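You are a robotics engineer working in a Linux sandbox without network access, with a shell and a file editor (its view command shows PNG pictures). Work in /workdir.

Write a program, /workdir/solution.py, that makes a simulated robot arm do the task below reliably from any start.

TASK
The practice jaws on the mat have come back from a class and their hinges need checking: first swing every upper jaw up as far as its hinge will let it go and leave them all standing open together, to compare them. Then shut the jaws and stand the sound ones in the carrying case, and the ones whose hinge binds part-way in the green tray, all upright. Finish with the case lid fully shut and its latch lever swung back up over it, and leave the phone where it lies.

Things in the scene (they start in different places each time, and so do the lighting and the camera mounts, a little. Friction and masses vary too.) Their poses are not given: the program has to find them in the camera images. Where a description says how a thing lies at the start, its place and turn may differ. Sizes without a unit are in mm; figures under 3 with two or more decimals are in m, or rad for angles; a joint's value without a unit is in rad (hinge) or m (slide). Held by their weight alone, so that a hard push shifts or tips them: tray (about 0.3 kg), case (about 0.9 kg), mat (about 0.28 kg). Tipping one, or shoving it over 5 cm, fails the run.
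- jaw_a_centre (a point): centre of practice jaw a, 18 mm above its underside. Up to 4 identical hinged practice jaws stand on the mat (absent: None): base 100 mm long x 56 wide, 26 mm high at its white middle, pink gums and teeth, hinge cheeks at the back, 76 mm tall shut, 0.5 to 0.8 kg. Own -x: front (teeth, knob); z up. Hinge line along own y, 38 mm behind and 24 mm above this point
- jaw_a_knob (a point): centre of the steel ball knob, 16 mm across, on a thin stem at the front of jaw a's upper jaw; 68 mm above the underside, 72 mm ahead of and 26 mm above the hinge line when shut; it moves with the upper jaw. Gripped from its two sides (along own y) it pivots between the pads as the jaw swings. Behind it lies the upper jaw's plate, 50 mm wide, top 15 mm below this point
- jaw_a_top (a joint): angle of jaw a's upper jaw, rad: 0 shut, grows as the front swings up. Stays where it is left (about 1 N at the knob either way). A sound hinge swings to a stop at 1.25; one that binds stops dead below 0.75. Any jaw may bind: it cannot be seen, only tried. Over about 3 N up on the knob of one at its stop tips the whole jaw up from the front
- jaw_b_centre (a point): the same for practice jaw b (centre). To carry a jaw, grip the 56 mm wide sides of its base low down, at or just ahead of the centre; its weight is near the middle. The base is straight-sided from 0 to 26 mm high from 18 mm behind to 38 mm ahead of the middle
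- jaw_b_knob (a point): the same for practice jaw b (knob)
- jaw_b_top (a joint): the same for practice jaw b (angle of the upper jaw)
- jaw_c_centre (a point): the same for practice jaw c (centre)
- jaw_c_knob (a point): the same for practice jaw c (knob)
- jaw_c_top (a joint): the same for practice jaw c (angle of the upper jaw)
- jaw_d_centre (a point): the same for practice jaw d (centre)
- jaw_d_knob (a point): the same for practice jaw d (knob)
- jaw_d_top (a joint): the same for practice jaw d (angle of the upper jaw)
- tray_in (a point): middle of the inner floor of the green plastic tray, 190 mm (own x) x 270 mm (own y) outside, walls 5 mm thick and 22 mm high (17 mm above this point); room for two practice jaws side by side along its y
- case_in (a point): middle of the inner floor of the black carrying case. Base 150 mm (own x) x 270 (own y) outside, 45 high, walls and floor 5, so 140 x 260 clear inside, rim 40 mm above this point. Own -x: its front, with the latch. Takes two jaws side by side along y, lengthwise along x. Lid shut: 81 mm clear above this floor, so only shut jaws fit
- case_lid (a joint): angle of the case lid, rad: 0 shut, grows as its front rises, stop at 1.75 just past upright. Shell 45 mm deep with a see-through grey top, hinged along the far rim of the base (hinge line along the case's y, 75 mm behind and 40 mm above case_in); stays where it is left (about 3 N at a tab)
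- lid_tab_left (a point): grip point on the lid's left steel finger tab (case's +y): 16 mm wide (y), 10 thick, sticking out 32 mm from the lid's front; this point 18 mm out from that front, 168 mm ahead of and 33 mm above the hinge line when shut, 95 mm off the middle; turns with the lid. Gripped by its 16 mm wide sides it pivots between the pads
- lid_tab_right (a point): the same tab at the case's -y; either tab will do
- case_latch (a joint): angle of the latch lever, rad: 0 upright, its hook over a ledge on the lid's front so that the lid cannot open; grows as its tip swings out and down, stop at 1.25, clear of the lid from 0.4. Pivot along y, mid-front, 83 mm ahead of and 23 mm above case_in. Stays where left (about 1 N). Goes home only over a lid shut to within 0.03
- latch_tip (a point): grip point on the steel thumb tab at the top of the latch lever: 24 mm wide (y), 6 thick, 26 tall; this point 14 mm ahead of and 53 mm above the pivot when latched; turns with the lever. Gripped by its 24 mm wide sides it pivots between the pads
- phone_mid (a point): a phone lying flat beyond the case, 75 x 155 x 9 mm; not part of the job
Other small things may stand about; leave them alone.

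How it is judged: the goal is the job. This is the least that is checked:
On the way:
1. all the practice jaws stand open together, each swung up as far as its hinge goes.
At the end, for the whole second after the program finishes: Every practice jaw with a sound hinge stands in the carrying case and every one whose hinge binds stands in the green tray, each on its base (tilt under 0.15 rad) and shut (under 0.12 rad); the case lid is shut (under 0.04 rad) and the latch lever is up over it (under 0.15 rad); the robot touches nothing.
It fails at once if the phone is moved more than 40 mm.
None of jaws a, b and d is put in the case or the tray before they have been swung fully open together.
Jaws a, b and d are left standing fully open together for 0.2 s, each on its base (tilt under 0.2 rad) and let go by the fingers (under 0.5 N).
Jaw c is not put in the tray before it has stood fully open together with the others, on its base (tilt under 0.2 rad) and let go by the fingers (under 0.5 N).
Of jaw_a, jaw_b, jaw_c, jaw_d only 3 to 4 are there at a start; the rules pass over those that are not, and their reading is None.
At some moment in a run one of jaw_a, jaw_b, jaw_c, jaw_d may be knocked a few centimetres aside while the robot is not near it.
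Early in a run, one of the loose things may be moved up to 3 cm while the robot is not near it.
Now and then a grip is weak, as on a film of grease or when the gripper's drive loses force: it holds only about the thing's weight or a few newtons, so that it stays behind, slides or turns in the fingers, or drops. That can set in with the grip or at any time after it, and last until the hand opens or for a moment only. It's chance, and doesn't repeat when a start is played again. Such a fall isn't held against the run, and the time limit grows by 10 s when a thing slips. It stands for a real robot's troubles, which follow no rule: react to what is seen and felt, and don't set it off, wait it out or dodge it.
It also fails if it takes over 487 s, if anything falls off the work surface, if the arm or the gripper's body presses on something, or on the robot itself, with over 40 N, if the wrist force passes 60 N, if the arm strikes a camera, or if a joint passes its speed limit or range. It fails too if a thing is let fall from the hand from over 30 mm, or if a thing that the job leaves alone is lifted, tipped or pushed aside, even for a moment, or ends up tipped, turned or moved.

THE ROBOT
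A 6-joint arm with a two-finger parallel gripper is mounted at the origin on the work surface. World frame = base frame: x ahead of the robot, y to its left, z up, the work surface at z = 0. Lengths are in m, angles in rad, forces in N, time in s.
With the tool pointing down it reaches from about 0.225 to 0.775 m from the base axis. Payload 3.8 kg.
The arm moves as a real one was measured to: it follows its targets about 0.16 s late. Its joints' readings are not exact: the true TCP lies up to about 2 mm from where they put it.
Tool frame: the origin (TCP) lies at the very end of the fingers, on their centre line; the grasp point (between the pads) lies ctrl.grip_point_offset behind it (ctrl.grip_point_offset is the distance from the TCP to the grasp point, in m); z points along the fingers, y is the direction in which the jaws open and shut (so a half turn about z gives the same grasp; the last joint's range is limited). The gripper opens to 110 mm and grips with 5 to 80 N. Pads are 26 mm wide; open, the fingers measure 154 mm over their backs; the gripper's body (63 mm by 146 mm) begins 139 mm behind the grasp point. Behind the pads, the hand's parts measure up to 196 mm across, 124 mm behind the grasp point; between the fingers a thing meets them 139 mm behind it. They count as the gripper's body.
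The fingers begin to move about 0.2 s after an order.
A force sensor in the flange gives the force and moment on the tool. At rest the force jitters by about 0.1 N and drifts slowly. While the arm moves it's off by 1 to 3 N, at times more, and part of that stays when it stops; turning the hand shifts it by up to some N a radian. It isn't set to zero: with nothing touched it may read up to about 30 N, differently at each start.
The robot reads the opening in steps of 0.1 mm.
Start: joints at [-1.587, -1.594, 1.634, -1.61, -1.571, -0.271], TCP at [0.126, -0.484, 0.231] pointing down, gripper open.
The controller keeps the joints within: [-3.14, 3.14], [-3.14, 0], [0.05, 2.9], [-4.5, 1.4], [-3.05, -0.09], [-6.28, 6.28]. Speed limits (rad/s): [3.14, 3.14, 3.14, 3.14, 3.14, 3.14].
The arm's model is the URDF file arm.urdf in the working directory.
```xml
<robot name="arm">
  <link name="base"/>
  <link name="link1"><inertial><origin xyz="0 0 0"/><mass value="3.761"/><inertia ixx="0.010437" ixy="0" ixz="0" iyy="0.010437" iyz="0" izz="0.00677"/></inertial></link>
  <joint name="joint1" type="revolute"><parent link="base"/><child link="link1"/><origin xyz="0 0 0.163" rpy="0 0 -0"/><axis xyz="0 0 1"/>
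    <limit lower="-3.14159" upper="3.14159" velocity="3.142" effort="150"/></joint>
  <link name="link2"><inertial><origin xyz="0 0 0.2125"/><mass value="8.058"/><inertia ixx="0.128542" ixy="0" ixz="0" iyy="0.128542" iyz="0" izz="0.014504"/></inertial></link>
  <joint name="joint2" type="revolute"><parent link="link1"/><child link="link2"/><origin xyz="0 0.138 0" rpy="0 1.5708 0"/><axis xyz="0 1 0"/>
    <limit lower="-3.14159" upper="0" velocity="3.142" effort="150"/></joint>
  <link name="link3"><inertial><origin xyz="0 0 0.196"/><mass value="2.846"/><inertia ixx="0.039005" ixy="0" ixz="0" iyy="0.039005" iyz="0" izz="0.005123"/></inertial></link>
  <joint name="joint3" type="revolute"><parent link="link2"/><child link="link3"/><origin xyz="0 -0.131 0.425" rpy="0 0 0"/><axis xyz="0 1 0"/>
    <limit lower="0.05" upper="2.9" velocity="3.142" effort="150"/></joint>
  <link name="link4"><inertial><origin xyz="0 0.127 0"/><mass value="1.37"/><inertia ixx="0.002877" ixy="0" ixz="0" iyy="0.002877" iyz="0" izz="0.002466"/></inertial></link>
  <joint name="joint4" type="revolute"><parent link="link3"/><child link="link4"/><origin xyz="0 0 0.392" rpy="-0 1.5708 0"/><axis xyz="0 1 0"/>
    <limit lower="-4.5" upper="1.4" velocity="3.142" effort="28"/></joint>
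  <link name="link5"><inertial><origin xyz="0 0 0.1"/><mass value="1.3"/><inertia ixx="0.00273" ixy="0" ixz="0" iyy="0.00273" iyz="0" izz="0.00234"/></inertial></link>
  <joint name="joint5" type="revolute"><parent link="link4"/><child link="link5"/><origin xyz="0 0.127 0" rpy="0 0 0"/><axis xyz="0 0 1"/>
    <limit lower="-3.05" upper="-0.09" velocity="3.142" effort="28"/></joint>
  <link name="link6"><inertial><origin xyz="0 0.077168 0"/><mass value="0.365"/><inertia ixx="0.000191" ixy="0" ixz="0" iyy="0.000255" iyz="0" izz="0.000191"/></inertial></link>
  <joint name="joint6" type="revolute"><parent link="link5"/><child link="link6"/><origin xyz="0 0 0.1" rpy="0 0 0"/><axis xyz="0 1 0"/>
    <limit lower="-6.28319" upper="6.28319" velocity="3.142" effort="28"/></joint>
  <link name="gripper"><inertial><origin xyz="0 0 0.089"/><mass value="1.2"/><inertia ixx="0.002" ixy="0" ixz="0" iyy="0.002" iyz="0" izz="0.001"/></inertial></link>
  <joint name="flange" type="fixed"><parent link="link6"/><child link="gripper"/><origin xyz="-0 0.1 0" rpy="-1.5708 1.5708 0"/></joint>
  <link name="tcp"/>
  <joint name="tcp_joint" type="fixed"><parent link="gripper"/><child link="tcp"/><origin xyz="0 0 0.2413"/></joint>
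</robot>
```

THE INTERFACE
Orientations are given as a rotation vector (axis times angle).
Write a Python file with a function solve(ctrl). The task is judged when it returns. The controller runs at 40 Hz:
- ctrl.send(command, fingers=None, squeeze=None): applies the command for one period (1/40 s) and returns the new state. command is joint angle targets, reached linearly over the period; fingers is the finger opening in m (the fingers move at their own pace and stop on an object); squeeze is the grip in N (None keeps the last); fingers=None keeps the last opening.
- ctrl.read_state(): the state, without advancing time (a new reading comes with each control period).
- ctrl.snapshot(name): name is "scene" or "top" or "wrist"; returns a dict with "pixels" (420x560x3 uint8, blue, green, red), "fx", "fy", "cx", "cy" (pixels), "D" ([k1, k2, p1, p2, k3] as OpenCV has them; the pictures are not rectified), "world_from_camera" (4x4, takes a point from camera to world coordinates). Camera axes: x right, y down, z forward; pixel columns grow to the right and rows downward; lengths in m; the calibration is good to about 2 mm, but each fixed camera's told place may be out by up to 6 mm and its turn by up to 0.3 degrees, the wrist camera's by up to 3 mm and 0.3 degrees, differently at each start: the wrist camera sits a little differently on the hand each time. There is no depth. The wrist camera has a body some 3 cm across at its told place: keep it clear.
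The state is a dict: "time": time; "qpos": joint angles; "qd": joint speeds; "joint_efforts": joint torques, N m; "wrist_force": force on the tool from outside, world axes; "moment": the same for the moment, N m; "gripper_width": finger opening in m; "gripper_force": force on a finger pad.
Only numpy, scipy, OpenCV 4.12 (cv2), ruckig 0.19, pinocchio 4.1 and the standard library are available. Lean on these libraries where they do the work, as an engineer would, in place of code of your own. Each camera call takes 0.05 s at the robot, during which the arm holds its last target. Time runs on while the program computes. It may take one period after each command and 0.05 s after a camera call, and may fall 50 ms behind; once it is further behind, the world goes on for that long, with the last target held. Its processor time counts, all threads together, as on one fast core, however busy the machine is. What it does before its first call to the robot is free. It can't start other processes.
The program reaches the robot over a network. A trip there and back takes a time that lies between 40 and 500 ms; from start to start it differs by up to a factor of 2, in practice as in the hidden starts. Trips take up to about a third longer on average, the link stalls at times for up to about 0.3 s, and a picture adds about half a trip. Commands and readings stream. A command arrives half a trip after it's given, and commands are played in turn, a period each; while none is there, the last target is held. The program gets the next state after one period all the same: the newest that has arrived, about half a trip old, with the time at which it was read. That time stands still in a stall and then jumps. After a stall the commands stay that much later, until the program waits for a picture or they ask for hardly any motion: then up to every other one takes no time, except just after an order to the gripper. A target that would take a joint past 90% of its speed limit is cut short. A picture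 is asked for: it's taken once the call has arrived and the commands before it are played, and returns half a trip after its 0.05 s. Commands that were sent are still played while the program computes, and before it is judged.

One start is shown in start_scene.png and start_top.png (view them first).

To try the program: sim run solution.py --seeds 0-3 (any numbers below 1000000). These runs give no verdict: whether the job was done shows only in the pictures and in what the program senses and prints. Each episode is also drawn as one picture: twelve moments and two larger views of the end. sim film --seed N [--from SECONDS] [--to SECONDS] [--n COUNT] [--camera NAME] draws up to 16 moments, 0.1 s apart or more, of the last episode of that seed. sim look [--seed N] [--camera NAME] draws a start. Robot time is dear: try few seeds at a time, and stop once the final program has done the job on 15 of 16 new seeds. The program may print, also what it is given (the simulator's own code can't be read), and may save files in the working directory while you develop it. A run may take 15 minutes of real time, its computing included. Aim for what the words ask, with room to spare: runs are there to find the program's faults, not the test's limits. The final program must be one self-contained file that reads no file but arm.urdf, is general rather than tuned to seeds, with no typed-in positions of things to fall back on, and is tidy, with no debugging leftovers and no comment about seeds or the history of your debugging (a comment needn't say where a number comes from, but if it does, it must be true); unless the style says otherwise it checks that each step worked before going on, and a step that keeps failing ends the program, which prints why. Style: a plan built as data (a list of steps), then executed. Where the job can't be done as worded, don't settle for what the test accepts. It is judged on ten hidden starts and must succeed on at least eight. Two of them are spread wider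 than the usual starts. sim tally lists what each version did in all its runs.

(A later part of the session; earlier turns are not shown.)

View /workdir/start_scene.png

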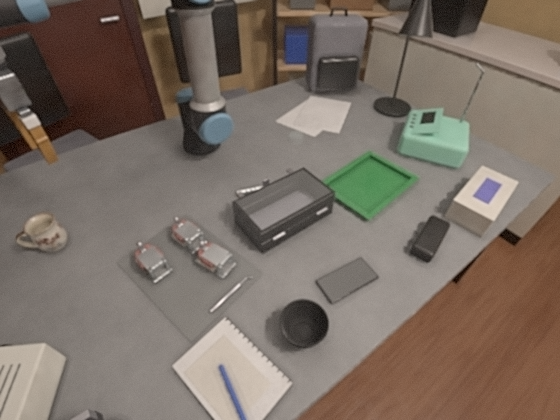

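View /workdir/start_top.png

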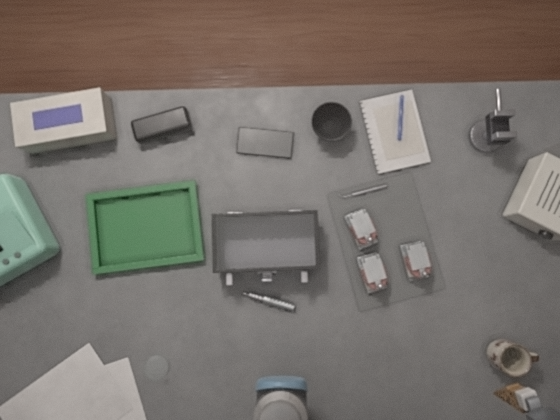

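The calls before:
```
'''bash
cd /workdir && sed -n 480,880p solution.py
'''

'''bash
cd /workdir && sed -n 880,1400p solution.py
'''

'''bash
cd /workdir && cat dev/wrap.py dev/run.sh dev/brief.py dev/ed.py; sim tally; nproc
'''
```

```text
            return (len(places) > 4 and np.ptp(places, axis=0).max() < 0.3 * MM
                    and np.linalg.norm(places[-1] - self.target[:3]) < 2.5 * MM)
        self.wait_until(at_rest)

    def move(self, *waypoints, speed=0.5, acceleration=2.5, abort=None):
        """Go through the waypoints in straight lines, rounding the corners a little.  False if aborted."""
        start, legs, clock, last = self.target, [], 0, self.target
        for waypoint in waypoints:
            change = changed(waypoint - last, YAW, wrap(waypoint[YAW] - last[YAW]))
            distance = max(np.linalg.norm(change[:3]), 0.4 * np.abs(change[3:]).max())
            shares = profile(distance, speed, acceleration)
            legs.append((clock, shares, change))
            clock, last = clock + len(shares) - min(6, len(shares) // 2), waypoint
        tick, pace, end = 0.0, 1.0, max(first + len(shares) for first, shares, _ in legs)
        while tick < end and pace > 0:
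            tick += pace
            self.send(start + sum(change * np.interp(tick - first, np.arange(len(shares) + 1), np.r_[0, shares])
                                  for first, shares, change in legs))
            if pace < 1 or (abort and abort()):
                pace -= 0.125
        return pace == 1

    def travel(self, goal, height):
        """Go up to `height`, across, and down to the goal."""
        height = max(height, goal[Z])
        self.move(changed(self.target, Z, max(height, self.target[Z])), changed(goal, Z, height), goal)

    def grip(self, width, squeeze):
        """Shut the fingers on something of this width.  Returns the readings from just before the touch."""
        self.wait(0.35)
        opening = self.now.width
        self.fingers(0.0, squeeze)
        self.wait_until(lambda: self.now.width < opening - 2 * MM)
        free = self.recent(0.3, before=self.now.time - 0.04)
        self.wait_until(lambda: np.ptp([r.width for r in self.recent(0.12)]) < 0.3 * MM
                        and (self.now.pad_force > 0.2 or self.now.width < 2 * MM))
        if not self.holds(width):
            raise StepFailed(f"the fingers shut to {self.now.width / MM:.0f} mm, not about {width / MM:.0f} mm")
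        return free

    def holds(self, width):
        return -6 * MM < self.now.width - width < 4 * MM

    def release(self, opening):
        """Open the fingers.  Returns the readings from just before and just after they let go."""
        width = self.now.width
        self.fingers(opening)
        self.wait_until(lambda: self.now.width > min(width + MM, opening - MM))
        held = self.recent(0.3, before=self.now.time - 0.06)
        opened = self.now.time
        self.wait_until(lambda: self.recent(0.25)[0].time > opened + 0.03)
        return held, self.recent(0.25)

    def wrist_view(self):
        """A wrist picture with the hand blanked out, and the camera's place corrected by the fingers in it."""
        self.wait(0.28)
        view = View(self.ctrl.snapshot("wrist"))
        self.record(self.ctrl.read_state())
        hand, opening = self.now.hand, self.now.width
        if len(self.camera_shifts) < 7 and opening > FULLY_OPEN - 2 * MM:
            fingers = finger_model(opening)
            _, seen = view.match_edges(fingers, [hand], 6 * MM, blur=1.0)
            score, seen = fit([view], fingers, seen, {X: 2 * MM, Y: 2 * MM, Z: 2 * MM})
            if score > 0.45 and np.linalg.norm(seen[:3] - hand[:3]) < 8 * MM:
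                self.camera_shifts.append(-to_own(hand, seen[:3]))
        if self.camera_shifts:
            view.eye = view.eye + rotation_of(hand) @ np.median(self.camera_shifts, axis=0)
        for solid in hand_solids(opening):
            view.ignore(to_world(hand, solid))
        return view


def load(readings, free, depth):
    """Mean force on the fingers, `depth` behind their tips, less that in the `free` readings.

    The part across the fingers is taken from the moments, which are far steadier than the force readings.
    """
    force = np.mean([r.force for r in readings], axis=0) - np.mean([r.force for r in free], axis=0)
    moment = np.mean([r.moment for r in readings], axis=0) - np.mean([r.moment for r in free], axis=0)
    along = -rotation_of(readings[-1].hand)[:, 2]
    return np.cross(moment, along) / (SENSOR_TO_TCP - depth) + along * (force @ along)


class Swing:
    """The hand on a hinged part's handle: it keeps its pitch and follows the arc while the handle pivots."""

    DEPTH = 8 * MM    # the handle is held this far behind the fingertips
    SQUEEZE = 6.0     # light, so that the handle slides in the pads before any force grows large

    def __init__(self, arm, hinge, pose, pitch=0.0):
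        self.arm, self.hinge, self.pose = arm, hinge, pose.copy()
        self.angle, self.opening, self.free = pose[hinge.index], hinge.width + 0.02, None
        self.attitude = make_pose([0, 0, 0], pose[YAW], pitch)
        self.backwards = rotation_of(self.attitude)[:, 2]

    def hand_at(self, angle):
        return self.attitude + make_pose(self.hinge.handle_at(self.pose, angle) - self.DEPTH * self.backwards)

    def above_handle(self):
        return self.hand_at(self.angle) + make_pose(0.03 * UP)

    def grip(self):
        self.arm.move(self.hand_at(self.angle), speed=0.1, acceleration=0.6)
        self.free = self.arm.grip(self.hinge.width, self.SQUEEZE)

    def angle_at(self, reading):
        return self.hinge.angle_of(self.pose, reading.hand[:3] + self.DEPTH * self.backwards)

    def resistance(self, readings, free=None):
        """Force with which the handle resists being opened; negative when it resists being shut."""
        direction = self.hinge.opening_direction(self.pose, self.angle_at(readings[len(readings) // 2]))
        return -load(readings, free or self.free, self.DEPTH) @ direction

    def turn(self, goal, speed, until=None):
        """Swing towards `goal`.  Ends early, and returns True, once `until()` holds."""
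        start = self.angle
        for share in profile(abs(goal - start), speed, max(1.0, 2 * speed)):
            self.angle = start + share * (goal - start)
            self.arm.send(self.hand_at(self.angle))
            self.check_grip()
            if until and until():
                return True
        return False

    def check_grip(self):
        if not self.arm.holds(self.hinge.width):
            raise StepFailed("the handle slipped out of the fingers")

    def steady_resistance(self):
        self.arm.settle()
        self.check_grip()
        return self.resistance(self.arm.recent(0.2))

    def press_home(self, speed, overshoot):
        """Swing shut, and on in steps of `overshoot`.  Returns whether the part was felt to go home."""
        for steps in (1, 2, 3):
            self.turn(-steps * overshoot, speed)
            if self.steady_resistance() < -4.0:
                return True
        return False

    def let_go(self):
        """Release the handle.  Returns the resistance that vanished as the fingers opened."""
        held, free = self.arm.release(self.opening)
        if held[-1].width < self.hinge.width - 6 * MM:
            raise StepFailed("the handle slipped out of the fingers")
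        return self.resistance(held, free)


# ---------------------------------------------------------------------------- the job

CAMERA_IN_HAND = np.array([0.069, 0.0, 0.221])
MAT_TOP, FLOOR_TOP = 0.002, 0.005
JAW_WIDTH = 0.056
JAW_CLEARING = 0.072       # finger opening that passes the gums
CARRYING_SQUEEZE = 18.0    # holds a jaw well, and lets it slide before the wrist force grows large
SOUND_STOP, BINDS_BELOW, JAW_SHUT = 1.25, 0.75, 0.07
FEELING_PITCH = -0.5       # leaning so, the fingers lie across the knob's path and the moments show its resistance
LID_OPEN, LID_RAISED, LID_AJAR = 1.70, 0.15, 0.055
LATCH_OPEN, LATCH_CLEAR, LATCH_HOME = 0.75, 0.5, 0.09


@dataclass
class Jaw:
    name: str
    pose: np.ndarray
    measured: bool = False     # the pose is from a stereo pair, and the hand has not touched the jaw since
    felt_stop: float = None    # the hand's angle when it last let go of the knob, if the hinge bore on a stop
    stop: float = None         # the angle at which the upper jaw was then seen to stand
    felt_shut: bool = False

    @property
    def binds(self):
        return self.stop < (SOUND_STOP + BINDS_BELOW) / 2


def tilt_of(pose):
    return np.hypot(pose[PITCH], pose[ROLL])


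def apart(pose, other):
    return np.linalg.norm(pose[:2] - other[:2])


def jaw_by_colour(view, guess, reach=0.05):
    """Find a jaw roughly, by its pink gums, within `reach` of a guess.  Returns (score, pose)."""
    match = partial(view.match_colour, JAW, view.pink)
    angles = np.arange(0, 1.3, 0.125)
    _, pose = match(variants(guess, TOP, angles), reach)
    score, pose = match(variants(pose, YAW, pose[YAW] + np.arange(-5, 6) * 0.1), 0.02)
    if score < 0.75:
        _, pose = match([turned for top in {0.0, guess[TOP]}
                         for turned in variants(changed(guess, TOP, top), YAW, np.arange(-15, 16) * 0.2)], reach)
    _, pose = match(variants(pose, TOP, angles), 0.02)
    return match(variants(pose, YAW, pose[YAW] + np.arange(-2, 3) * 0.04), 0.02)


def jaw_by_edges(views, rough, expected, hiding):
    """Fit a roughly found jaw.  A wider angle looks like a place further back, so several angles are tried."""
    def best_fit(starts, spread):
        return max((fit(views, JAW, start, spread, hiding) for start in starts), key=lambda found: found[0])

    def placed(pose):
        return views[0].match_colour(JAW, views[0].pink, [pose], 0.015, 1)[1]

    starts = map(placed, variants(rough, TOP, np.unique(np.clip(rough[TOP] + np.arange(-2, 3) * 0.08, 0, SOUND_STOP))))
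    spread = {X: 3 * MM, Y: 3 * MM, YAW: 0.06, TOP: 0.06}
    _, pose = best_fit([*starts, expected if apart(expected, rough) < 0.015 else rough], spread)
    score, pose = best_fit([pose], {X: MM, Y: MM, YAW: 0.02, TOP: 0.02})

    starts = [pose]
    if score < 0.46:    # it may be resting on a rim
        for pitch, roll in ((0.17, 0), (-0.17, 0), (0, 0.3), (0, -0.3), (0.12, 0.2), (-0.12, 0.2), (0.12, -0.2),
                            (-0.12, -0.2)):
            lifted = changed(pose, TOP, expected[TOP]) + make_pose([0, 0, 0.05 * abs(pitch) + 0.028 * abs(roll)])
            starts.append(placed(changed(changed(lifted, PITCH, pitch), ROLL, roll)))
    spread = {**spread, Z: 3 * MM, PITCH: 0.06, ROLL: 0.06, TOP: 0.02}
    tilted_score, tilted = best_fit([best_fit(starts, spread)[1]], spread)
    return (tilted_score, tilted) if tilt_of(tilted) > 0.1 and tilted_score > score + 0.03 else (score, pose)


def jaw_spots(view):
    """(Score, rough pose) of each jaw that the top camera may be seeing within the arm's reach."""
    spots = []
    for points in view.blobs(view.pink, 0.04, 7):
        centre = points.mean(axis=0)
        if centre[X] > 0.2 and np.hypot(*centre[:2]) < 0.83:
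            guess = make_pose([centre[X] + 0.015, centre[Y], MAT_TOP])
            score, pose = view.match_colour(JAW, view.pink, variants(guess, YAW, np.arange(-4, 5) * 0.2), 0.04, 1)
            if score > 0.25 and all(apart(pose, spot) > 0.055 for _, spot in spots):
                spots.append((score, pose))
    return spots


def still_in_place(view, pose, hiding):
    """Whether a picture shows most of a jaw, and in this pose."""
    points = JAW.edge_points(pose, view.eye)[0]
    pixels = view.project(points)[None].astype(np.float32)
    if cv2.remap(view.clear, pixels, None, cv2.INTER_NEAREST).mean() < 0.8:
        return False
    colour, rough = view.match_colour(JAW, view.pink, [pose], 0.02)
    edges, seen = fit([view], JAW, pose, {X: 2 * MM, Y: 2 * MM, YAW: 0.03, TOP: 0.03}, hiding)
    return (colour > 0.65 and apart(rough, pose) < 0.008 and edges > 0.42
            and np.all(np.abs(seen - pose)[[X, Y, YAW, TOP]] < [2 * MM, 2 * MM, 0.02, 0.045]))


def tray_in(view):
    for points in view.blobs(view.green, 0.02, 3):
        centre, sides, degrees = cv2.minAreaRect(points[:, :2].astype(np.float32))
        if np.abs(np.sort(sides) - [0.222, 0.302]).max() < 0.025:
            yaw = np.radians(degrees) + (np.pi / 2 if sides[0] > sides[1] else 0)
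            return make_pose([*centre, 0], wrap(2 * yaw) / 2)
    return None


def case_in(view):
    """Rough pose of the shut case in the top camera's picture, with its front towards the robot."""
    middle = make_pose([0.5, 0, 0])    # of the arm's reach
    _, case = view.match_edges(CASE, variants(middle, YAW, np.arange(-14, 15) * 0.05), 0.28)
    return view.match_edges(CASE, variants(case, YAW, case[YAW] + np.arange(-3, 4) * 0.02), 0.03)[1]


class Scene:
    """What is known of the things, and the looks that bring it up to date."""

    def __init__(self, arm):
        self.arm = arm
        self.jaws, self.case, self.tray = [], None, None
        self.view, self.viewed_from = None, None    # the last look, and the hand's pose for it
        self.case_view = None                       # the last look that was at the case

    @property
    def lid_raised(self):
        return self.case is None or self.case[LID] > LID_RAISED

    def container_of(self, pose):
        """The case or the tray, if this point is over its floor."""
        for container, half_depth in ((self.case, 0.07), (self.tray, 0.09)):
            x, y, _ = np.abs(to_own(container, pose[:3]))
            if x < half_depth and y < 0.13:
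                return container
        return None

    def others(self, jaw):
        return [other.pose for other in self.jaws if other is not jaw]

    def meets_lid(self, hands, opening):
        """Whether the hand, with a jaw in it, comes near the raised lid in any of these poses."""
        points = CASE.edge_points(self.case, UP)[0]
        points = points[points[:, Z] > 0.055]
        boxes = [((-0.05, -0.03, -0.01), (0.055, 0.03, 0.075)),                                   # the jaw
                 ((-0.013, -opening / 2 - 0.022, 0), (0.013, opening / 2 + 0.022, 0.14)),         # fingers
                 ((-0.032, -opening / 2 - 0.043, 0.14), (0.032, opening / 2 + 0.043, 0.25)),      # body
                 ((0.03, -0.015, 0.205), (0.085, 0.015, 0.25))]                                   # camera
        return self.lid_raised and any(
            np.all((own > np.array(low) - 0.012) & (own < np.array(high) + 0.012), axis=1).any()
            for own in (to_own(hand, points) for hand in hands) for low, high in boxes)

    def go(self, goal):
        """Take the empty hand to the goal, over the open jaws, and over the lid if that is in the way."""
        start = changed(self.arm.target, Z, max(self.arm.target[Z], 0.165))
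        way = np.linspace(start, changed(goal, Z, max(goal[Z], 0.165)), 25)
        self.arm.travel(goal, 0.27 if self.meets_lid(way, FULLY_OPEN) else 0.165)

    def look_from(self, pose, camera_x, height, pitch, side, open_wide=False):
        """One of a stereo pair of wrist pictures, taken above the point `camera_x` along a thing's x axis."""
        goal = make_pose([pose[X], pose[Y], height], pose[YAW], pitch)
        goal[:2] += (rotation_of(pose) @ [camera_x, side * 0.075, 0] - rotation_of(goal) @ CAMERA_IN_HAND)[:2]
        if self.meets_lid([goal], FULLY_OPEN):
            goal[Z] = 0.27
        self.go(goal)
        if open_wide and self.arm.now.width < FULLY_OPEN - 2 * MM:
            self.arm.fingers(FULLY_OPEN)
            self.arm.wait(0.2)
        self.view, self.viewed_from = self.arm.wrist_view(), self.arm.target
        return self.view

    @property
    def view_is_fresh(self):
        """The hand has not moved since the last look."""
        return np.array_equal(self.arm.target, self.viewed_from)

    def sides_of(self, pose):
        """The two sides of a thing, the hand's side first."""
        return (1, -1) if to_own(pose, self.arm.target[:3])[Y] > 0 else (-1, 1)

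    def top_view(self, away_from=None):
        """A picture from the top camera, if need be with the arm swung to the side away from a thing."""
        if away_from is not None:
            self.go(make_pose([0.25, -0.4 * np.sign(away_from[Y]), 0.27]))
            self.arm.wait(0.3)
        return View(self.arm.ctrl.snapshot("top"))

    def survey(self):
        """Find everything from above; then make sure of the case, and of any doubtful jaw, from close by."""
        if self.tray is not None:
            self.arm.travel(self.arm.start, 0.27)
        view = self.top_view()
        self.tray, spots = tray_in(view), jaw_spots(view)
        if self.tray is None:
            raise StepFailed("the tray was not found")
        view.ignore(to_world(self.tray, TRAY_OUTLINE.corners))
        self.case, self.jaws = case_in(view), []
        self.look_at_case()
        for score, spot in sorted(spots, key=lambda found: -found[1][X]):
            jaw = Jaw(f"jaw {len(self.jaws) + 1}", spot)
            if (score > 0.55 and len(spots) <= 4) or self.find_jaw(jaw):
                self.jaws.append(jaw)
        if not 3 <= len(self.jaws) <= 4:
            raise StepFailed(f"{len(self.jaws)} jaws were found")

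    def look_at_tray(self):
        tray = tray_in(self.top_view())
        self.tray = self.tray if tray is None else tray

    def look_at_case(self):
        if self.view_is_fresh and self.view is self.case_view:
            return
        for _ in range(4):
            raised = self.lid_raised
            stance = (0.04, 0.27, 0.0) if raised else (-0.11, 0.23, -0.17)
            views = [self.look_from(self.case, *stance, side, not raised) for side in self.sides_of(self.case)]
            yaws = self.case[YAW] + np.arange(-5, 6) * 0.025
            lids = np.arange(0, 1.76, 0.05) if raised else np.arange(0, 0.3, 0.04)
            _, pose = views[0].match_edges(CASE, variants(self.case, YAW, yaws), 0.045)
            _, pose = views[0].match_edges(CASE, variants(pose, LID, lids), 0.02)
            score, pose = fit(views, CASE, pose, {X: 3 * MM, Y: 3 * MM, YAW: 0.02, LID: 0.03})
            if pose[LID] < LID_AJAR:
                score, pose = fit(views, CASE, changed(pose, LID, 0), {X: 3 * MM, Y: MM, Z: 2 * MM, YAW: 0.01})
                pose[Z] = np.clip(pose[Z], -3 * MM, 3 * MM)
            if score < 0.42:    # try again from higher up, or lower down
                self.case[LID] = 0.0 if raised and pose[LID] < LID_RAISED else LID_OPEN
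                continue
            if not raised:    # the latch's angle shows only from in front
                pose = max(variants(pose, LATCH, np.arange(0, 1.26, 0.02)),
                           key=lambda latched: evidence(views, LEVER, latched, [(CASE, latched)]))
            moved = apart(pose, self.case)
            self.case[:] = pose
            if moved < 0.035 and self.lid_raised == raised:
                self.case_view = self.view
                return
        raise StepFailed("the case was not seen clearly")

    def find_jaw(self, jaw):
        """Look for a jaw near where it was last known to be, and update its pose.  False if it is not there."""
        guess, others = jaw.pose, self.others(jaw)
        hiding = [(JAW, other) for other in others if 0.07 < apart(guess, other) < 0.16]
        if jaw.measured and self.view_is_fresh and still_in_place(self.view, jaw.pose, hiding):
            return True
        for _ in range(3):
            floor = MAT_TOP if self.container_of(guess) is None else FLOOR_TOP
            guess = changed(make_pose([guess[X], guess[Y], floor], guess[YAW]), TOP, guess[TOP])
            near, far = self.sides_of(guess)
            view = self.look_from(guess, -0.025, 0.165, 0.0, near)
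            jaw.measured = jaw.measured and still_in_place(view, jaw.pose, hiding)
            if jaw.measured:
                return True
            score, rough = jaw_by_colour(view, guess)
            if score < 0.45 or any(apart(rough, other) < 0.04 for other in others):
                break
            if apart(rough, guess) < 0.025 and abs(wrap(rough[YAW] - guess[YAW])) < 0.35:
```

```text
            if apart(rough, guess) < 0.025 and abs(wrap(rough[YAW] - guess[YAW])) < 0.35:
                views = [view, self.look_from(guess, -0.025, 0.165, 0.0, far)]
                edges, rough = jaw_by_edges(views, rough, guess, hiding)
                if edges > 0.4:
                    jaw.pose, jaw.measured = rough, True
                    return True
            guess = rough
        return False

    def look_at_jaw(self, jaw):
        if self.find_jaw(jaw):
            return
        spots = [spot for _, spot in jaw_spots(self.top_view(away_from=jaw.pose))]
        for spot in sorted(spots, key=partial(apart, jaw.pose)):
            known, jaw.pose = jaw.pose, changed(spot, TOP, jaw.pose[TOP])
            if all(apart(spot, other) > 0.05 for other in self.others(jaw)) and self.find_jaw(jaw):
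                return
            jaw.pose = known
        raise StepFailed(f"{jaw.name} was not found standing on its base")


class Job:
    """The checks and the actions that the plan is made of."""

    def __init__(self, ctrl):
        self.arm = Arm(ctrl)
        self.scene = Scene(self.arm)
        self.lid_pressed = False    # the lid was felt to go home, and the latch has not been tried since

    # ------------------------------------------------------------------ checks

    def surveyed(self):
        return 3 <= len(self.scene.jaws) <= 4

    def stands_open(self, jaw):
        """The stop counts as found if it was felt, and the jaw is seen to stand at that angle, a likely one."""
        self.scene.look_at_jaw(jaw)
        angle, felt, jaw.felt_stop = jaw.pose[TOP], jaw.felt_stop, None
        if felt is not None and -0.06 < felt - angle < 0.12 and not BINDS_BELOW + 0.07 < angle < SOUND_STOP - 0.05:
            jaw.stop = angle
        return jaw.stop is not None and angle > jaw.stop - 0.045 and tilt_of(jaw.pose) == 0

    def is_shut(self, jaw):
        self.scene.look_at_jaw(jaw)
        return jaw.pose[TOP] < JAW_SHUT

    def was_shut(self, jaw):
        """Felt to go home, or else seen to be shut; it is looked at again before it is carried."""
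        return jaw.felt_shut or self.is_shut(jaw)

    def home_of(self, jaw):
        return self.scene.tray if jaw.binds else self.scene.case

    def is_stowed(self, jaw):
        return self.is_shut(jaw) and tilt_of(jaw.pose) == 0 and self.scene.container_of(jaw.pose) is self.home_of(jaw)

    def seen_case(self):
        self.scene.look_at_case()
        return self.scene.case

    def latch_is_open(self):
        return self.seen_case()[LATCH] > LATCH_CLEAR

    def lid_is_open(self):
        return self.seen_case()[LID] > LID_OPEN - 0.12

    def lid_is_shut(self):
        return self.seen_case()[LID] == 0 and self.lid_pressed

    def is_latched(self):
        case = self.seen_case()
        return case[LID] == 0 and case[LATCH] < LATCH_HOME

    def is_clear(self):
        self.arm.settle()
        return self.arm.now.hand[Z] > 0.2 and self.arm.now.pad_force < 0.5

    # ------------------------------------------------------------------ hinges

    def take(self, hinge, pose, pitch=0.0):
        swing = Swing(self.arm, hinge, pose, pitch)
        self.arm.fingers(swing.opening)
        self.scene.go(swing.above_handle())
        swing.grip()
        return swing

    def take_knob(self, jaw, pitch=0.0):
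        jaw.measured = False
        return self.take(KNOB, changed(jaw.pose, TOP, np.clip(jaw.pose[TOP], 0, SOUND_STOP)), pitch)

    def open_jaw(self, jaw):
        """Swing the upper jaw up until its stop is felt, and let go while it bears on the stop."""
        arm, swing = self.arm, self.take_knob(jaw, FEELING_PITCH)
        if swing.angle > 0.2:    # take a run-up, in which to feel the free hinge
            swing.turn(swing.angle - 0.2, 0.5)
            arm.settle(0.1)
        start, friction = swing.angle, []

        def threshold():
            """Above the free hinge's resistance, and more so where that rests on the noisier readings."""
            doubt = abs(KNOB.opening_direction(swing.pose, swing.angle) @ swing.backwards)
            return np.median(friction[-60:]) + 0.55 + 0.7 * doubt if len(friction) > 12 else 3.0

        def blocked():
            resistance = swing.resistance(arm.recent(0.1))
            if resistance > threshold():
                return True
            if resistance > 0.4 and swing.angle_at(arm.now) > start + 0.03:
                friction.append(resistance)
            return False

        while swing.angle < BINDS_BELOW + 0.15 and swing.turn(BINDS_BELOW + 0.16, 0.18, blocked):
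            # The readings come late, so the hand has overshot: lower the jaw back on to its base.
            swing.turn(min(swing.angle_at(arm.recent(0.1)[0]) + 0.04, swing.angle), 0.3)
            if swing.steady_resistance() > threshold() - 0.15 or swing.turn(swing.angle + 0.12, 0.05, blocked):
                break
        else:
            if not swing.turn(SOUND_STOP - 0.04, 0.4, blocked):
                swing.turn(SOUND_STOP + 0.2, 0.06, blocked)
        arm.wait(0.4)
        bore_on_stop = swing.let_go() > np.clip(threshold() - 0.2, 1.5, 2.3)
        jaw.pose[TOP] = min(swing.angle, SOUND_STOP)
        jaw.felt_stop = jaw.pose[TOP] if bore_on_stop else None

    def shut_jaw(self, jaw):
        swing = self.take_knob(jaw)
        jaw.felt_shut = swing.press_home(0.9, 0.045)
        swing.let_go()
        jaw.pose[TOP] = 0.0

    def take_lid(self):
        case = self.scene.case
        swing = self.take(min(LID_TABS, key=lambda tab: np.hypot(*tab.handle_at(case, LID_OPEN)[:2])), case)
        case[LID] = LID_OPEN    # to be kept clear of, should the swing fail
        return swing

    def open_latch(self):
        swing = self.take(LATCH_TAB, self.scene.case)
        swing.turn(LATCH_OPEN, 0.8)
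        swing.let_go()

    def open_lid(self):
        if not self.scene.lid_raised and self.scene.case[LATCH] < LATCH_CLEAR:
            return self.open_latch()
        swing = self.take_lid()
        swing.turn(LID_OPEN, 0.55)
        swing.let_go()

    def shut_lid(self):
        if not self.scene.lid_raised and self.scene.case[LATCH] < LATCH_CLEAR:
            return self.open_latch()
        swing = self.take_lid()
        self.lid_pressed = swing.press_home(0.6, 0.025)
        swing.let_go()
        self.scene.case[LID] = 0.0

    def shut_latch(self):
        """The latch goes home only over a shut lid, so before a second try the lid is pressed down again."""
        if not self.lid_pressed or self.scene.case[LID] > 0:
            return self.shut_lid()
        swing = self.take(LATCH_TAB, self.scene.case)
        self.lid_pressed = False
        swing.press_home(0.8, 0.07)
        swing.let_go()

    # ------------------------------------------------------------------ carrying

    def free_place(self, jaw):
        """A pose for the jaw in its container; the far places are filled first."""
        scene, home = self.scene, self.home_of(jaw)
        fellows = [other for other in scene.jaws if other is not jaw and other.binds == jaw.binds]
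        taken = [to_own(home, other[:3])[Y] for other in scene.others(jaw) if scene.container_of(other) is home]
        slots = [-0.058, 0.058] if len(fellows) < 2 else [-0.08, 0.0, 0.08]
        slots.sort(key=lambda y: -abs(y - to_own(home, jaw.pose[:3])[Y]))
        for y in slots + [-0.08, 0.08]:
            if all(abs(y - other) > 0.076 for other in taken):
                return make_pose(to_world(home, np.array([0, y, FLOOR_TOP])), home[YAW])
        raise StepFailed(f"there is no room for {jaw.name}")

    def obstacles(self, jaw):
        """The things a carried jaw must pass over: (pose, lowest x and y, highest x and y, height)."""
        case = self.scene.case
        return [(case, (-0.075, -0.135), (0.075, 0.135), 0.047), (case, (-0.145, -0.02), (-0.075, 0.02), 0.072),
                *((other, (-0.05, -0.03), (0.05, 0.03), 0.082) for other in self.scene.others(jaw))]

    def height_near(self, jaw, points, margin):
        """Height of the tallest thing within `margin` of the points; the tray's rim is the least."""
        return max([0.025] + [height for pose, low, high, height in self.obstacles(jaw)
                              for own in [to_own(pose, points)[:, :2]]
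                              if np.all((own > np.array(low) - margin) & (own < np.array(high) + margin), axis=1).any()])

    def way_between(self, jaw, pick, put):
        """Waypoints for the hand with the jaw in it: each leg as low as it can be, and in front of the lid."""
        def legs_through(*stops):
            outline = np.array([(x, y, 0) for x in (-0.05, 0, 0.055) for y in (-0.045, 0, 0.045)])
            way = []
            for start, end in zip(stops, stops[1:]):
                swept = np.vstack([to_world(hand, outline) for hand in np.linspace(start, end, 40)])
                height = self.height_near(jaw, swept, 0.01) + 0.028
                way += [changed(start, Z, height), changed(end, Z, height)]
            return way

        def forward(hand):
            behind = to_own(self.scene.case, hand[:3])[X]
            return [hand - make_pose(behind * rotation_of(self.scene.case)[:, 0])] if behind > 0.005 else []

        start = changed(changed(pick, PITCH, put[PITCH]), ROLL, 0)
        way = legs_through(start, put)
        if self.scene.meets_lid(np.linspace(*way, 60), JAW_WIDTH):
            way = legs_through(start, *forward(start), *forward(put), put)
        return way

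    def grips_for(self, jaw, place, crowded):
        """Hand poses to pick the jaw up and to put it down, leaning if the hand must keep clear of the lid."""
        for lean in (0.0, -0.2, -0.35, 0.2, -0.5, 0.35):
            grip = np.array([-3 * MM, 0, (12 if crowded else 6) * MM + 0.013 * abs(lean)])
            pick, put = (np.r_[to_world(pose, grip), pose[YAW], pose[PITCH] + lean, pose[ROLL], 0, 0]
                         for pose in (jaw.pose, place))
            columns = [hand + make_pose([0, 0, z]) for hand in (pick, put) for z in np.arange(0, 0.2, 0.02)]
            if not self.scene.meets_lid(columns, JAW_CLEARING):
                return pick, put, grip
        raise StepFailed(f"the lid is in the way of {jaw.name}")

    def sag_in_hand(self, grip):
        """How much lower than planned the held jaw's lowest corner hangs; None if it is not seen to be held."""
        view, hand = self.arm.wrist_view(), self.arm.now.hand
        planned = make_pose(to_world(changed(hand, PITCH, 0), -grip), hand[YAW])
        starts = [planned + make_pose([0, 0, -drop], pitch=pitch) for drop in (0, 0.012) for pitch in (0, -0.2, 0.2)]
        _, pose = view.match_edges(JAW, starts, 0.012, blur=1.0)
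        score, pose = fit([view], JAW, pose, {X: 3 * MM, Y: MM, Z: 4 * MM, YAW: 0.02, PITCH: 0.08})
        if score < 0.38 or not self.arm.holds(JAW_WIDTH):
            return None
        return max(0.0, planned[Z] - to_world(pose, JAW.parts[0].corners)[:, Z].min() - 3 * MM)

    def lower_by_feel(self, hand, speed):
        arm = self.arm
        arm.settle(0.15)
        free = arm.recent(0.2)
        arm.move(hand, speed=speed, acceleration=0.4, abort=lambda: load(arm.recent(0.08), free, 0)[Z] > 11)

    def set_down(self, height, sag):
        """Lower whatever is still held until it stands, by feel if its sag is not known, and let go."""
        arm = self.arm
        if arm.now.width > 5 * MM:
            goal = changed(arm.target, Z, min(height + (sag or 0), arm.target[Z]))
            if sag is None:
                self.lower_by_feel(goal, 0.025)
            else:
                arm.move(goal, speed=0.06, acceleration=0.3)
            arm.wait(0.1)
        arm.release(JAW_CLEARING)

    def pick_up(self, jaw, pick, grip, crowded):
        """Grip the jaw's base and lift it a little; put it back if the grip is seen or felt to be weak."""
        arm, backwards = self.arm, rotation_of(jaw.pose)[:, 2]
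        jaw.measured = False
        arm.fingers(JAW_CLEARING - (6 * MM if crowded else 0))
        self.scene.go(pick + make_pose(0.09 * backwards))
        arm.move(pick + make_pose(0.035 * backwards * crowded), speed=0.15, acceleration=0.8)
        if crowded:
            self.lower_by_feel(pick, 0.015)
        arm.grip(JAW_WIDTH, CARRYING_SQUEEZE)
        arm.move(changed(pick, Z, pick[Z] + 0.014), speed=0.08, acceleration=0.5)
        if tilt_of(jaw.pose) == 0:
            sag = self.sag_in_hand(grip)
            if sag is None or sag > 4 * MM or arm.now.pad_force < CARRYING_SQUEEZE / 2:
                self.set_down(pick[Z], sag)
                raise StepFailed("the grip on the jaw was weak")

    def stow(self, jaw):
        if jaw.pose[TOP] >= JAW_SHUT and tilt_of(jaw.pose) == 0:
            return self.shut_jaw(jaw)
        arm = self.arm
        if jaw.binds and abs(jaw.pose[Y] - self.scene.tray[Y]) > 0.4:    # the arm does not hide the tray
            self.scene.look_at_tray()
        finger_backs = to_world(jaw.pose, np.array([(x, y, 0) for x in (-0.016, 0.01) for y in (-0.052, 0.052)]))
        crowded = self.height_near(jaw, finger_backs, 0.002) > 0.03
        pick, put, grip = self.grips_for(jaw, self.free_place(jaw), crowded)
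        way = self.way_between(jaw, pick, put)
        self.pick_up(jaw, pick, grip, crowded)

        def lost():
            return arm.now.width < 0.04

        sag = None
        if arm.move(*way, speed=0.35, acceleration=1.0, abort=lost):
            if arm.holds(JAW_WIDTH):
                arm.move(changed(put, Z, put[Z] + 0.03), speed=0.2, acceleration=1.0)
            sag = self.sag_in_hand(grip)
        slipped = lost()
        hand = next((r.hand for r in reversed(arm.readings) if r.width > 0.04), pick)
        jaw.pose = make_pose([hand[X], hand[Y], MAT_TOP], hand[YAW])
        self.set_down(put[Z], sag)
        if slipped:
            raise StepFailed("the jaw slipped out of the fingers")

    # ------------------------------------------------------------------ for all jaws, and the end

    def holds_for_all(self, check):
        """Check every jaw, going from each to the nearest one left."""
        left = list(self.scene.jaws)
        while left:
            left.sort(key=lambda jaw: -apart(jaw.pose, self.arm.target))
            if not check(left.pop()):
                return False
        return True

    def mend_all(self, check, action):
        for jaw in self.scene.jaws:
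            if not check(jaw):
                action(jaw)

    def withdraw(self):
        """Let go of anything held and lift the hand clear."""
        arm = self.arm
        arm.settle()
        arm.release(np.clip(arm.now.width + 0.012, 0.036, FULLY_OPEN))
        arm.move(changed(arm.target, Z, max(arm.target[Z], 0.27 if self.scene.lid_raised else 0.21)))


# ---------------------------------------------------------------------------- the plan

Step = namedtuple("Step", "name check action needed", defaults=(lambda: True,))
TRIES = 5


def make_plan(job):
    """The jaws are opened from the back row forwards and shut the other way, clear of their open neighbours."""
    def for_each(jaws, name, check, action, needed=lambda jaw: True):
        return [Step(name.format(jaw.name), partial(check, jaw), partial(action, jaw), partial(needed, jaw))
                for jaw in jaws]

    def for_all(name, check, action):
        return Step(name, partial(job.holds_for_all, check), partial(job.mend_all, check, action))

    jaws = job.scene.jaws
    backwards = sum(rotation_of(jaw.pose)[:, 0] for jaw in jaws)
    from_front = sorted(jaws, key=lambda jaw: jaw.pose[:3] @ backwards)
    from_case = sorted(jaws, key=lambda jaw: abs(jaw.pose[Y] - job.scene.case[Y]))
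    return [
        *for_each(from_front[::-1], "swing {} up to its stop", job.stands_open, job.open_jaw),
        for_all("have all jaws stand open together", job.stands_open, job.open_jaw),
        *for_each(from_front, "shut {}", job.was_shut, job.shut_jaw),
        Step("open the latch", job.latch_is_open, job.open_latch),
        Step("open the lid", job.lid_is_open, job.open_lid),
        *for_each(from_case, "stand {} in the tray", job.is_stowed, job.stow, lambda jaw: jaw.binds),
        *for_each(from_case, "stand {} in the case", job.is_stowed, job.stow, lambda jaw: not jaw.binds),
        for_all("have all jaws stand shut in their places", job.is_stowed, job.stow),
        Step("shut the lid", job.lid_is_shut, job.shut_lid),
        Step("swing the latch up", job.is_latched, job.shut_latch),
        Step("withdraw the hand", job.is_clear, job.withdraw),
    ]


def execute(job, plan):
    """Repeat each needed step's action until its check holds.  False, after saying why, if one keeps failing."""
    for step in plan:
        if not step.needed():
            continue
        reason = "its check never held"
        for tries_left in range(TRIES, -1, -1):
            try:
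                if step.check():
                    print(f"{job.arm.now.time:5.1f} s  done: {step.name}")
                    break
                if tries_left:
                    step.action()
            except StepFailed as failure:
                reason = str(failure)
                print(f"{job.arm.now.time:5.1f} s  trouble: {step.name}: {reason}")
                job.withdraw()
        else:
            print(f"Giving up: could not {step.name}: {reason}")
            job.withdraw()
            return False
    return True


def solve(ctrl):
    job = Job(ctrl)
    survey = Step("find the case, the tray and the jaws", job.surveyed, job.scene.survey)
    if execute(job, [survey]) and execute(job, make_plan(job)):
        print("Finished: " + ", ".join(f"{jaw.name} {'binds' if jaw.binds else 'is sound'} ({jaw.stop:.2f} rad)"
                                       for jaw in job.scene.jaws))
```

```text


# ---- development logging
import pickle as _pk, os as _os, traceback as _tb
np.set_printoptions(precision=4, suppress=True, linewidth=160)
import time as _tm
_W = dict(send=0., snap=0.)
_solve = solve
_LOG = dict(states=[], shots=[], ev=[], fits=[])
class _Proxy:
    def __init__(s, c): s.c = c; s.grip_point_offset = c.grip_point_offset
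    def send(s, q, **k):
        t = _tm.time(); st = s.c.send(q, **k); _W['send'] += _tm.time() - t; _LOG['states'].append(dict(st, cmd=np.array(q), **k)); return st
    def read_state(s): return s.c.read_state()
    def snapshot(s, n):
        t = _tm.time(); p = s.c.snapshot(n); _W['snap'] += _tm.time() - t; st = s.c.read_state(); _LOG['shots'].append(dict(p, name=n, state=st)); return p
def _now(): return _LOG['states'][-1]['time'] if _LOG['states'] else 0
def _ev(m): _LOG['ev'].append((_now(), m))
def _trace(cls, name, fmt):
    f = getattr(cls, name)
    def g(self, *a, **k):
        r = f(self, *a, **k); _ev(name + ' ' + fmt(self, r, *a)); return r
    setattr(cls, name, g)
_names = {id(JAW): 'JAW', id(CASE): 'CASE', id(LEVER): 'LEVER'}
def _ff(s, r, m, *a):
    if id(m) in _names: _LOG['fits'].append((len(_LOG['shots']) - 1, _names[id(m)], r[0], r[1].copy(), s.eye.copy()))
    return f"#{len(_LOG['shots'])-1} {_names.get(id(m),'fingers')} {r[0]:.2f} {r[1]}"
_fit = fit
def fit(views, m, *a):
    r = _fit(views, m, *a)
    _ev('fit ' + _ff(views[-1], r, m)); return r
_je = jaw_by_edges
def jaw_by_edges(views, *a):
    n, k = len(_LOG['ev']), len(_LOG['fits']); r = _je(views, *a)
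    alts = ' '.join('%.2f:%.2f' % (f[3][TOP], f[2]) for f in _LOG['fits'][k:-1])
    last = _LOG['fits'][-1]
    del _LOG['ev'][n:]; del _LOG['fits'][k:]; _ev('stereo ' + _ff(views[-1], r, JAW) + '  ' + alts + ' tilt %.2f:%.2f' % (tilt_of(last[3]), last[2]))
    _LOG.setdefault('pairs', []).append((len(_LOG['shots']) - 1, [v.eye for v in views], a, r)); return r
_jc = jaw_by_colour
def jaw_by_colour(*a):
    r = _jc(*a); _ev('match_colour %.2f' % r[0]); return r
_trace(Scene, 'look_at_case', lambda s, r: f'{s.case}')
_trace(View, 'match_edges', lambda s, r, m, *a: f'{r[0]:.2f}' + (_ff(s, r, m) if m is LEVER else ''))
_trace(Swing, 'turn', lambda s, r, *a: f'{a[:2]} -> {r} cmd {s.angle:.3f} meas {s.angle_at(s.arm.now):.3f}')
_trace(Swing, 'steady_resistance', lambda s, r: f'{r:.2f}')
_trace(Swing, 'let_go', lambda s, r: f'{r:.2f} at {s.angle:.3f}')
_trace(Arm, 'grip', lambda s, r, *a: f'{s.now.width:.4f} {s.now.pad_force:.1f}')
_tk = Swing.grip
def _take(s):
    _tk(s); _LOG.setdefault('swings', []).append((_now(), s.hinge.index, s.hinge.handle, s.pose.copy(), s.attitude[4], [tuple(r) for r in s.free]))
Swing.grip = _take
_trace(Job, 'sag_in_hand', lambda s, r, *a: f'{r} w {s.arm.now.width:.4f} f {s.arm.now.pad_force:.1f}')
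_trace(Scene, 'survey', lambda s, r: f'shift {np.array(s.arm.camera_shifts)*1e3} tray {s.tray[:4]}')
_trace(Job, 'grips_for', lambda s, r, *a: f'crowded {a[2]} pick {r[0][:6]} put {r[1][:6]}')
_trace(Job, 'way_between', lambda s, r, *a: str([w[:3].round(3).tolist() for w in r]))
_sp = still_in_place
def still_in_place(*a):
    r = _sp(*a); _ev('still %s' % r); return r
_pr = print
def print(*a): _ev('## ' + ' '.join(map(str, a))); (None if ' done: ' in a[0] else _pr(*a))
def solve(ctrl):
    name = 'data/run_%s.pkl' % _os.urandom(3).hex(); _pr(name)
    t0 = _tm.time()
    try: _solve(_Proxy(ctrl))
    except Exception: _pr(_tb.format_exc()); raise
    finally:
        _pr('wall %.0f send %.0f (%d) snap %.0f (%d) cpu %.0f' % (_tm.time() - t0, _W['send'], len(_LOG['states']), _W['snap'], len(_LOG['shots']), _tm.process_time()))
        for p in _LOG['shots']: p['pixels'] = cv2.imencode('.jpg', p['pixels'], [cv2.IMWRITE_JPEG_QUALITY, 98, cv2.IMWRITE_JPEG_SAMPLING_FACTOR, cv2.IMWRITE_JPEG_SAMPLING_FACTOR_444])[1]
        _pk.dump(_LOG, open(name, 'wb'))
cd /workdir; cat solution.py dev/wrap.py > dev/logged.py; sim run dev/logged.py --seeds $1
import sys;sys.path.insert(0,'dev');sys.path.insert(0,'.')
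from vt import *
from solution import *
import re
for r in sys.argv[1:]:
    L=loadrun(r);out=[];E=L['ev']
    for t,m in E:
        m=m.replace('np.float64','')
        if m.startswith('## ') and 'done' in m:out.append('|%.0f\n'%t if 'up to its' in m or 'all jaws' in m or 'open the lid' in m else '|')
        elif m.startswith('##'):out.append(m)
        elif m.startswith('let_go'):out.append('LG'+m[7:].replace(' at ','@'))
        elif m.startswith('steady'):out.append('sr'+m[18:])
        elif m.startswith('stereo'):p=re.findall(r'-?\d+\.\d*',m.split('[')[1]);out.append('S%s:%.2f'%(m.split()[3],float(p[6]))+('TILT' if float(p[4]) else ''))
        elif m.startswith('still'):out.append('y' if 'True' in m else 'n')
        elif m.startswith('sag'):x=m.split();out.append('sag%s/%s'%(x[1][:6],x[3]))
        elif m.startswith('look_at_case'):p=re.findall(r'-?\d+\.\d*',m);out.append('C(%s,%s,%s)'%(p[0],p[6],p[7]))
        elif m.startswith('grips_for') and 'True' in m:out.append('CROWDED')
    S=L['states'];qd=np.array([s['qd'] for s in S]);i=np.unravel_index(abs(qd).argmax(),qd.shape)
    print('==',r,'qd',i[1],'%.2f at %.1f'%(qd[i],S[i[0]]['time']),'min case score %.2f'%min(f[2] for f in L['fits'] if f[1]=='CASE'));print(' '.join(out))
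s=open('/workdir/solution.py').read()
def rep(a,b):
    global s
    assert s.count(a)==1,(s.count(a),a);s=s.replace(a,b)
def span(a,b,new):
    global s
    i=s.index(a);j=s.index(b,i);s=s[:i]+new+s[j:]
def save():open('/workdir/solution.py','w').write(s)
version 1, dev/survey.py: 1 runs, on seeds 0; peak wrist force 4 N, highest fall 0 mm, largest shift of a thing to be left alone 0 mm
version 2, dev/exp1.py: 1 runs, on seeds 0; peak wrist force 9 N, highest fall 0 mm, largest shift of a thing to be left alone 0 mm
version 3, dev/logged.py: 1 runs, on seeds 1; peak wrist force 10 N, highest fall 40 mm, largest shift of a thing to be left alone 0 mm
version 4, dev/logged.py: 4 runs, on seeds 1-4; peak wrist force 33 N, highest fall 0 mm, largest shift of a thing to be left alone 0 mm
version 5, dev/logged.py: 4 runs, on seeds 1,3,12,18; peak wrist force 12 N, highest fall 0 mm, largest shift of a thing to be left alone 0 mm
version 6, dev/logged.py: 1 runs, on seeds 16; peak wrist force 10 N, highest fall 0 mm, largest shift of a thing to be left alone 0 mm
version 7, dev/logged.py: 4 runs, on seeds 12,20,30-31; peak wrist force 14 N, highest fall 0 mm, largest shift of a thing to be left alone 0 mm
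The program as it stands hasn't run.
4
```

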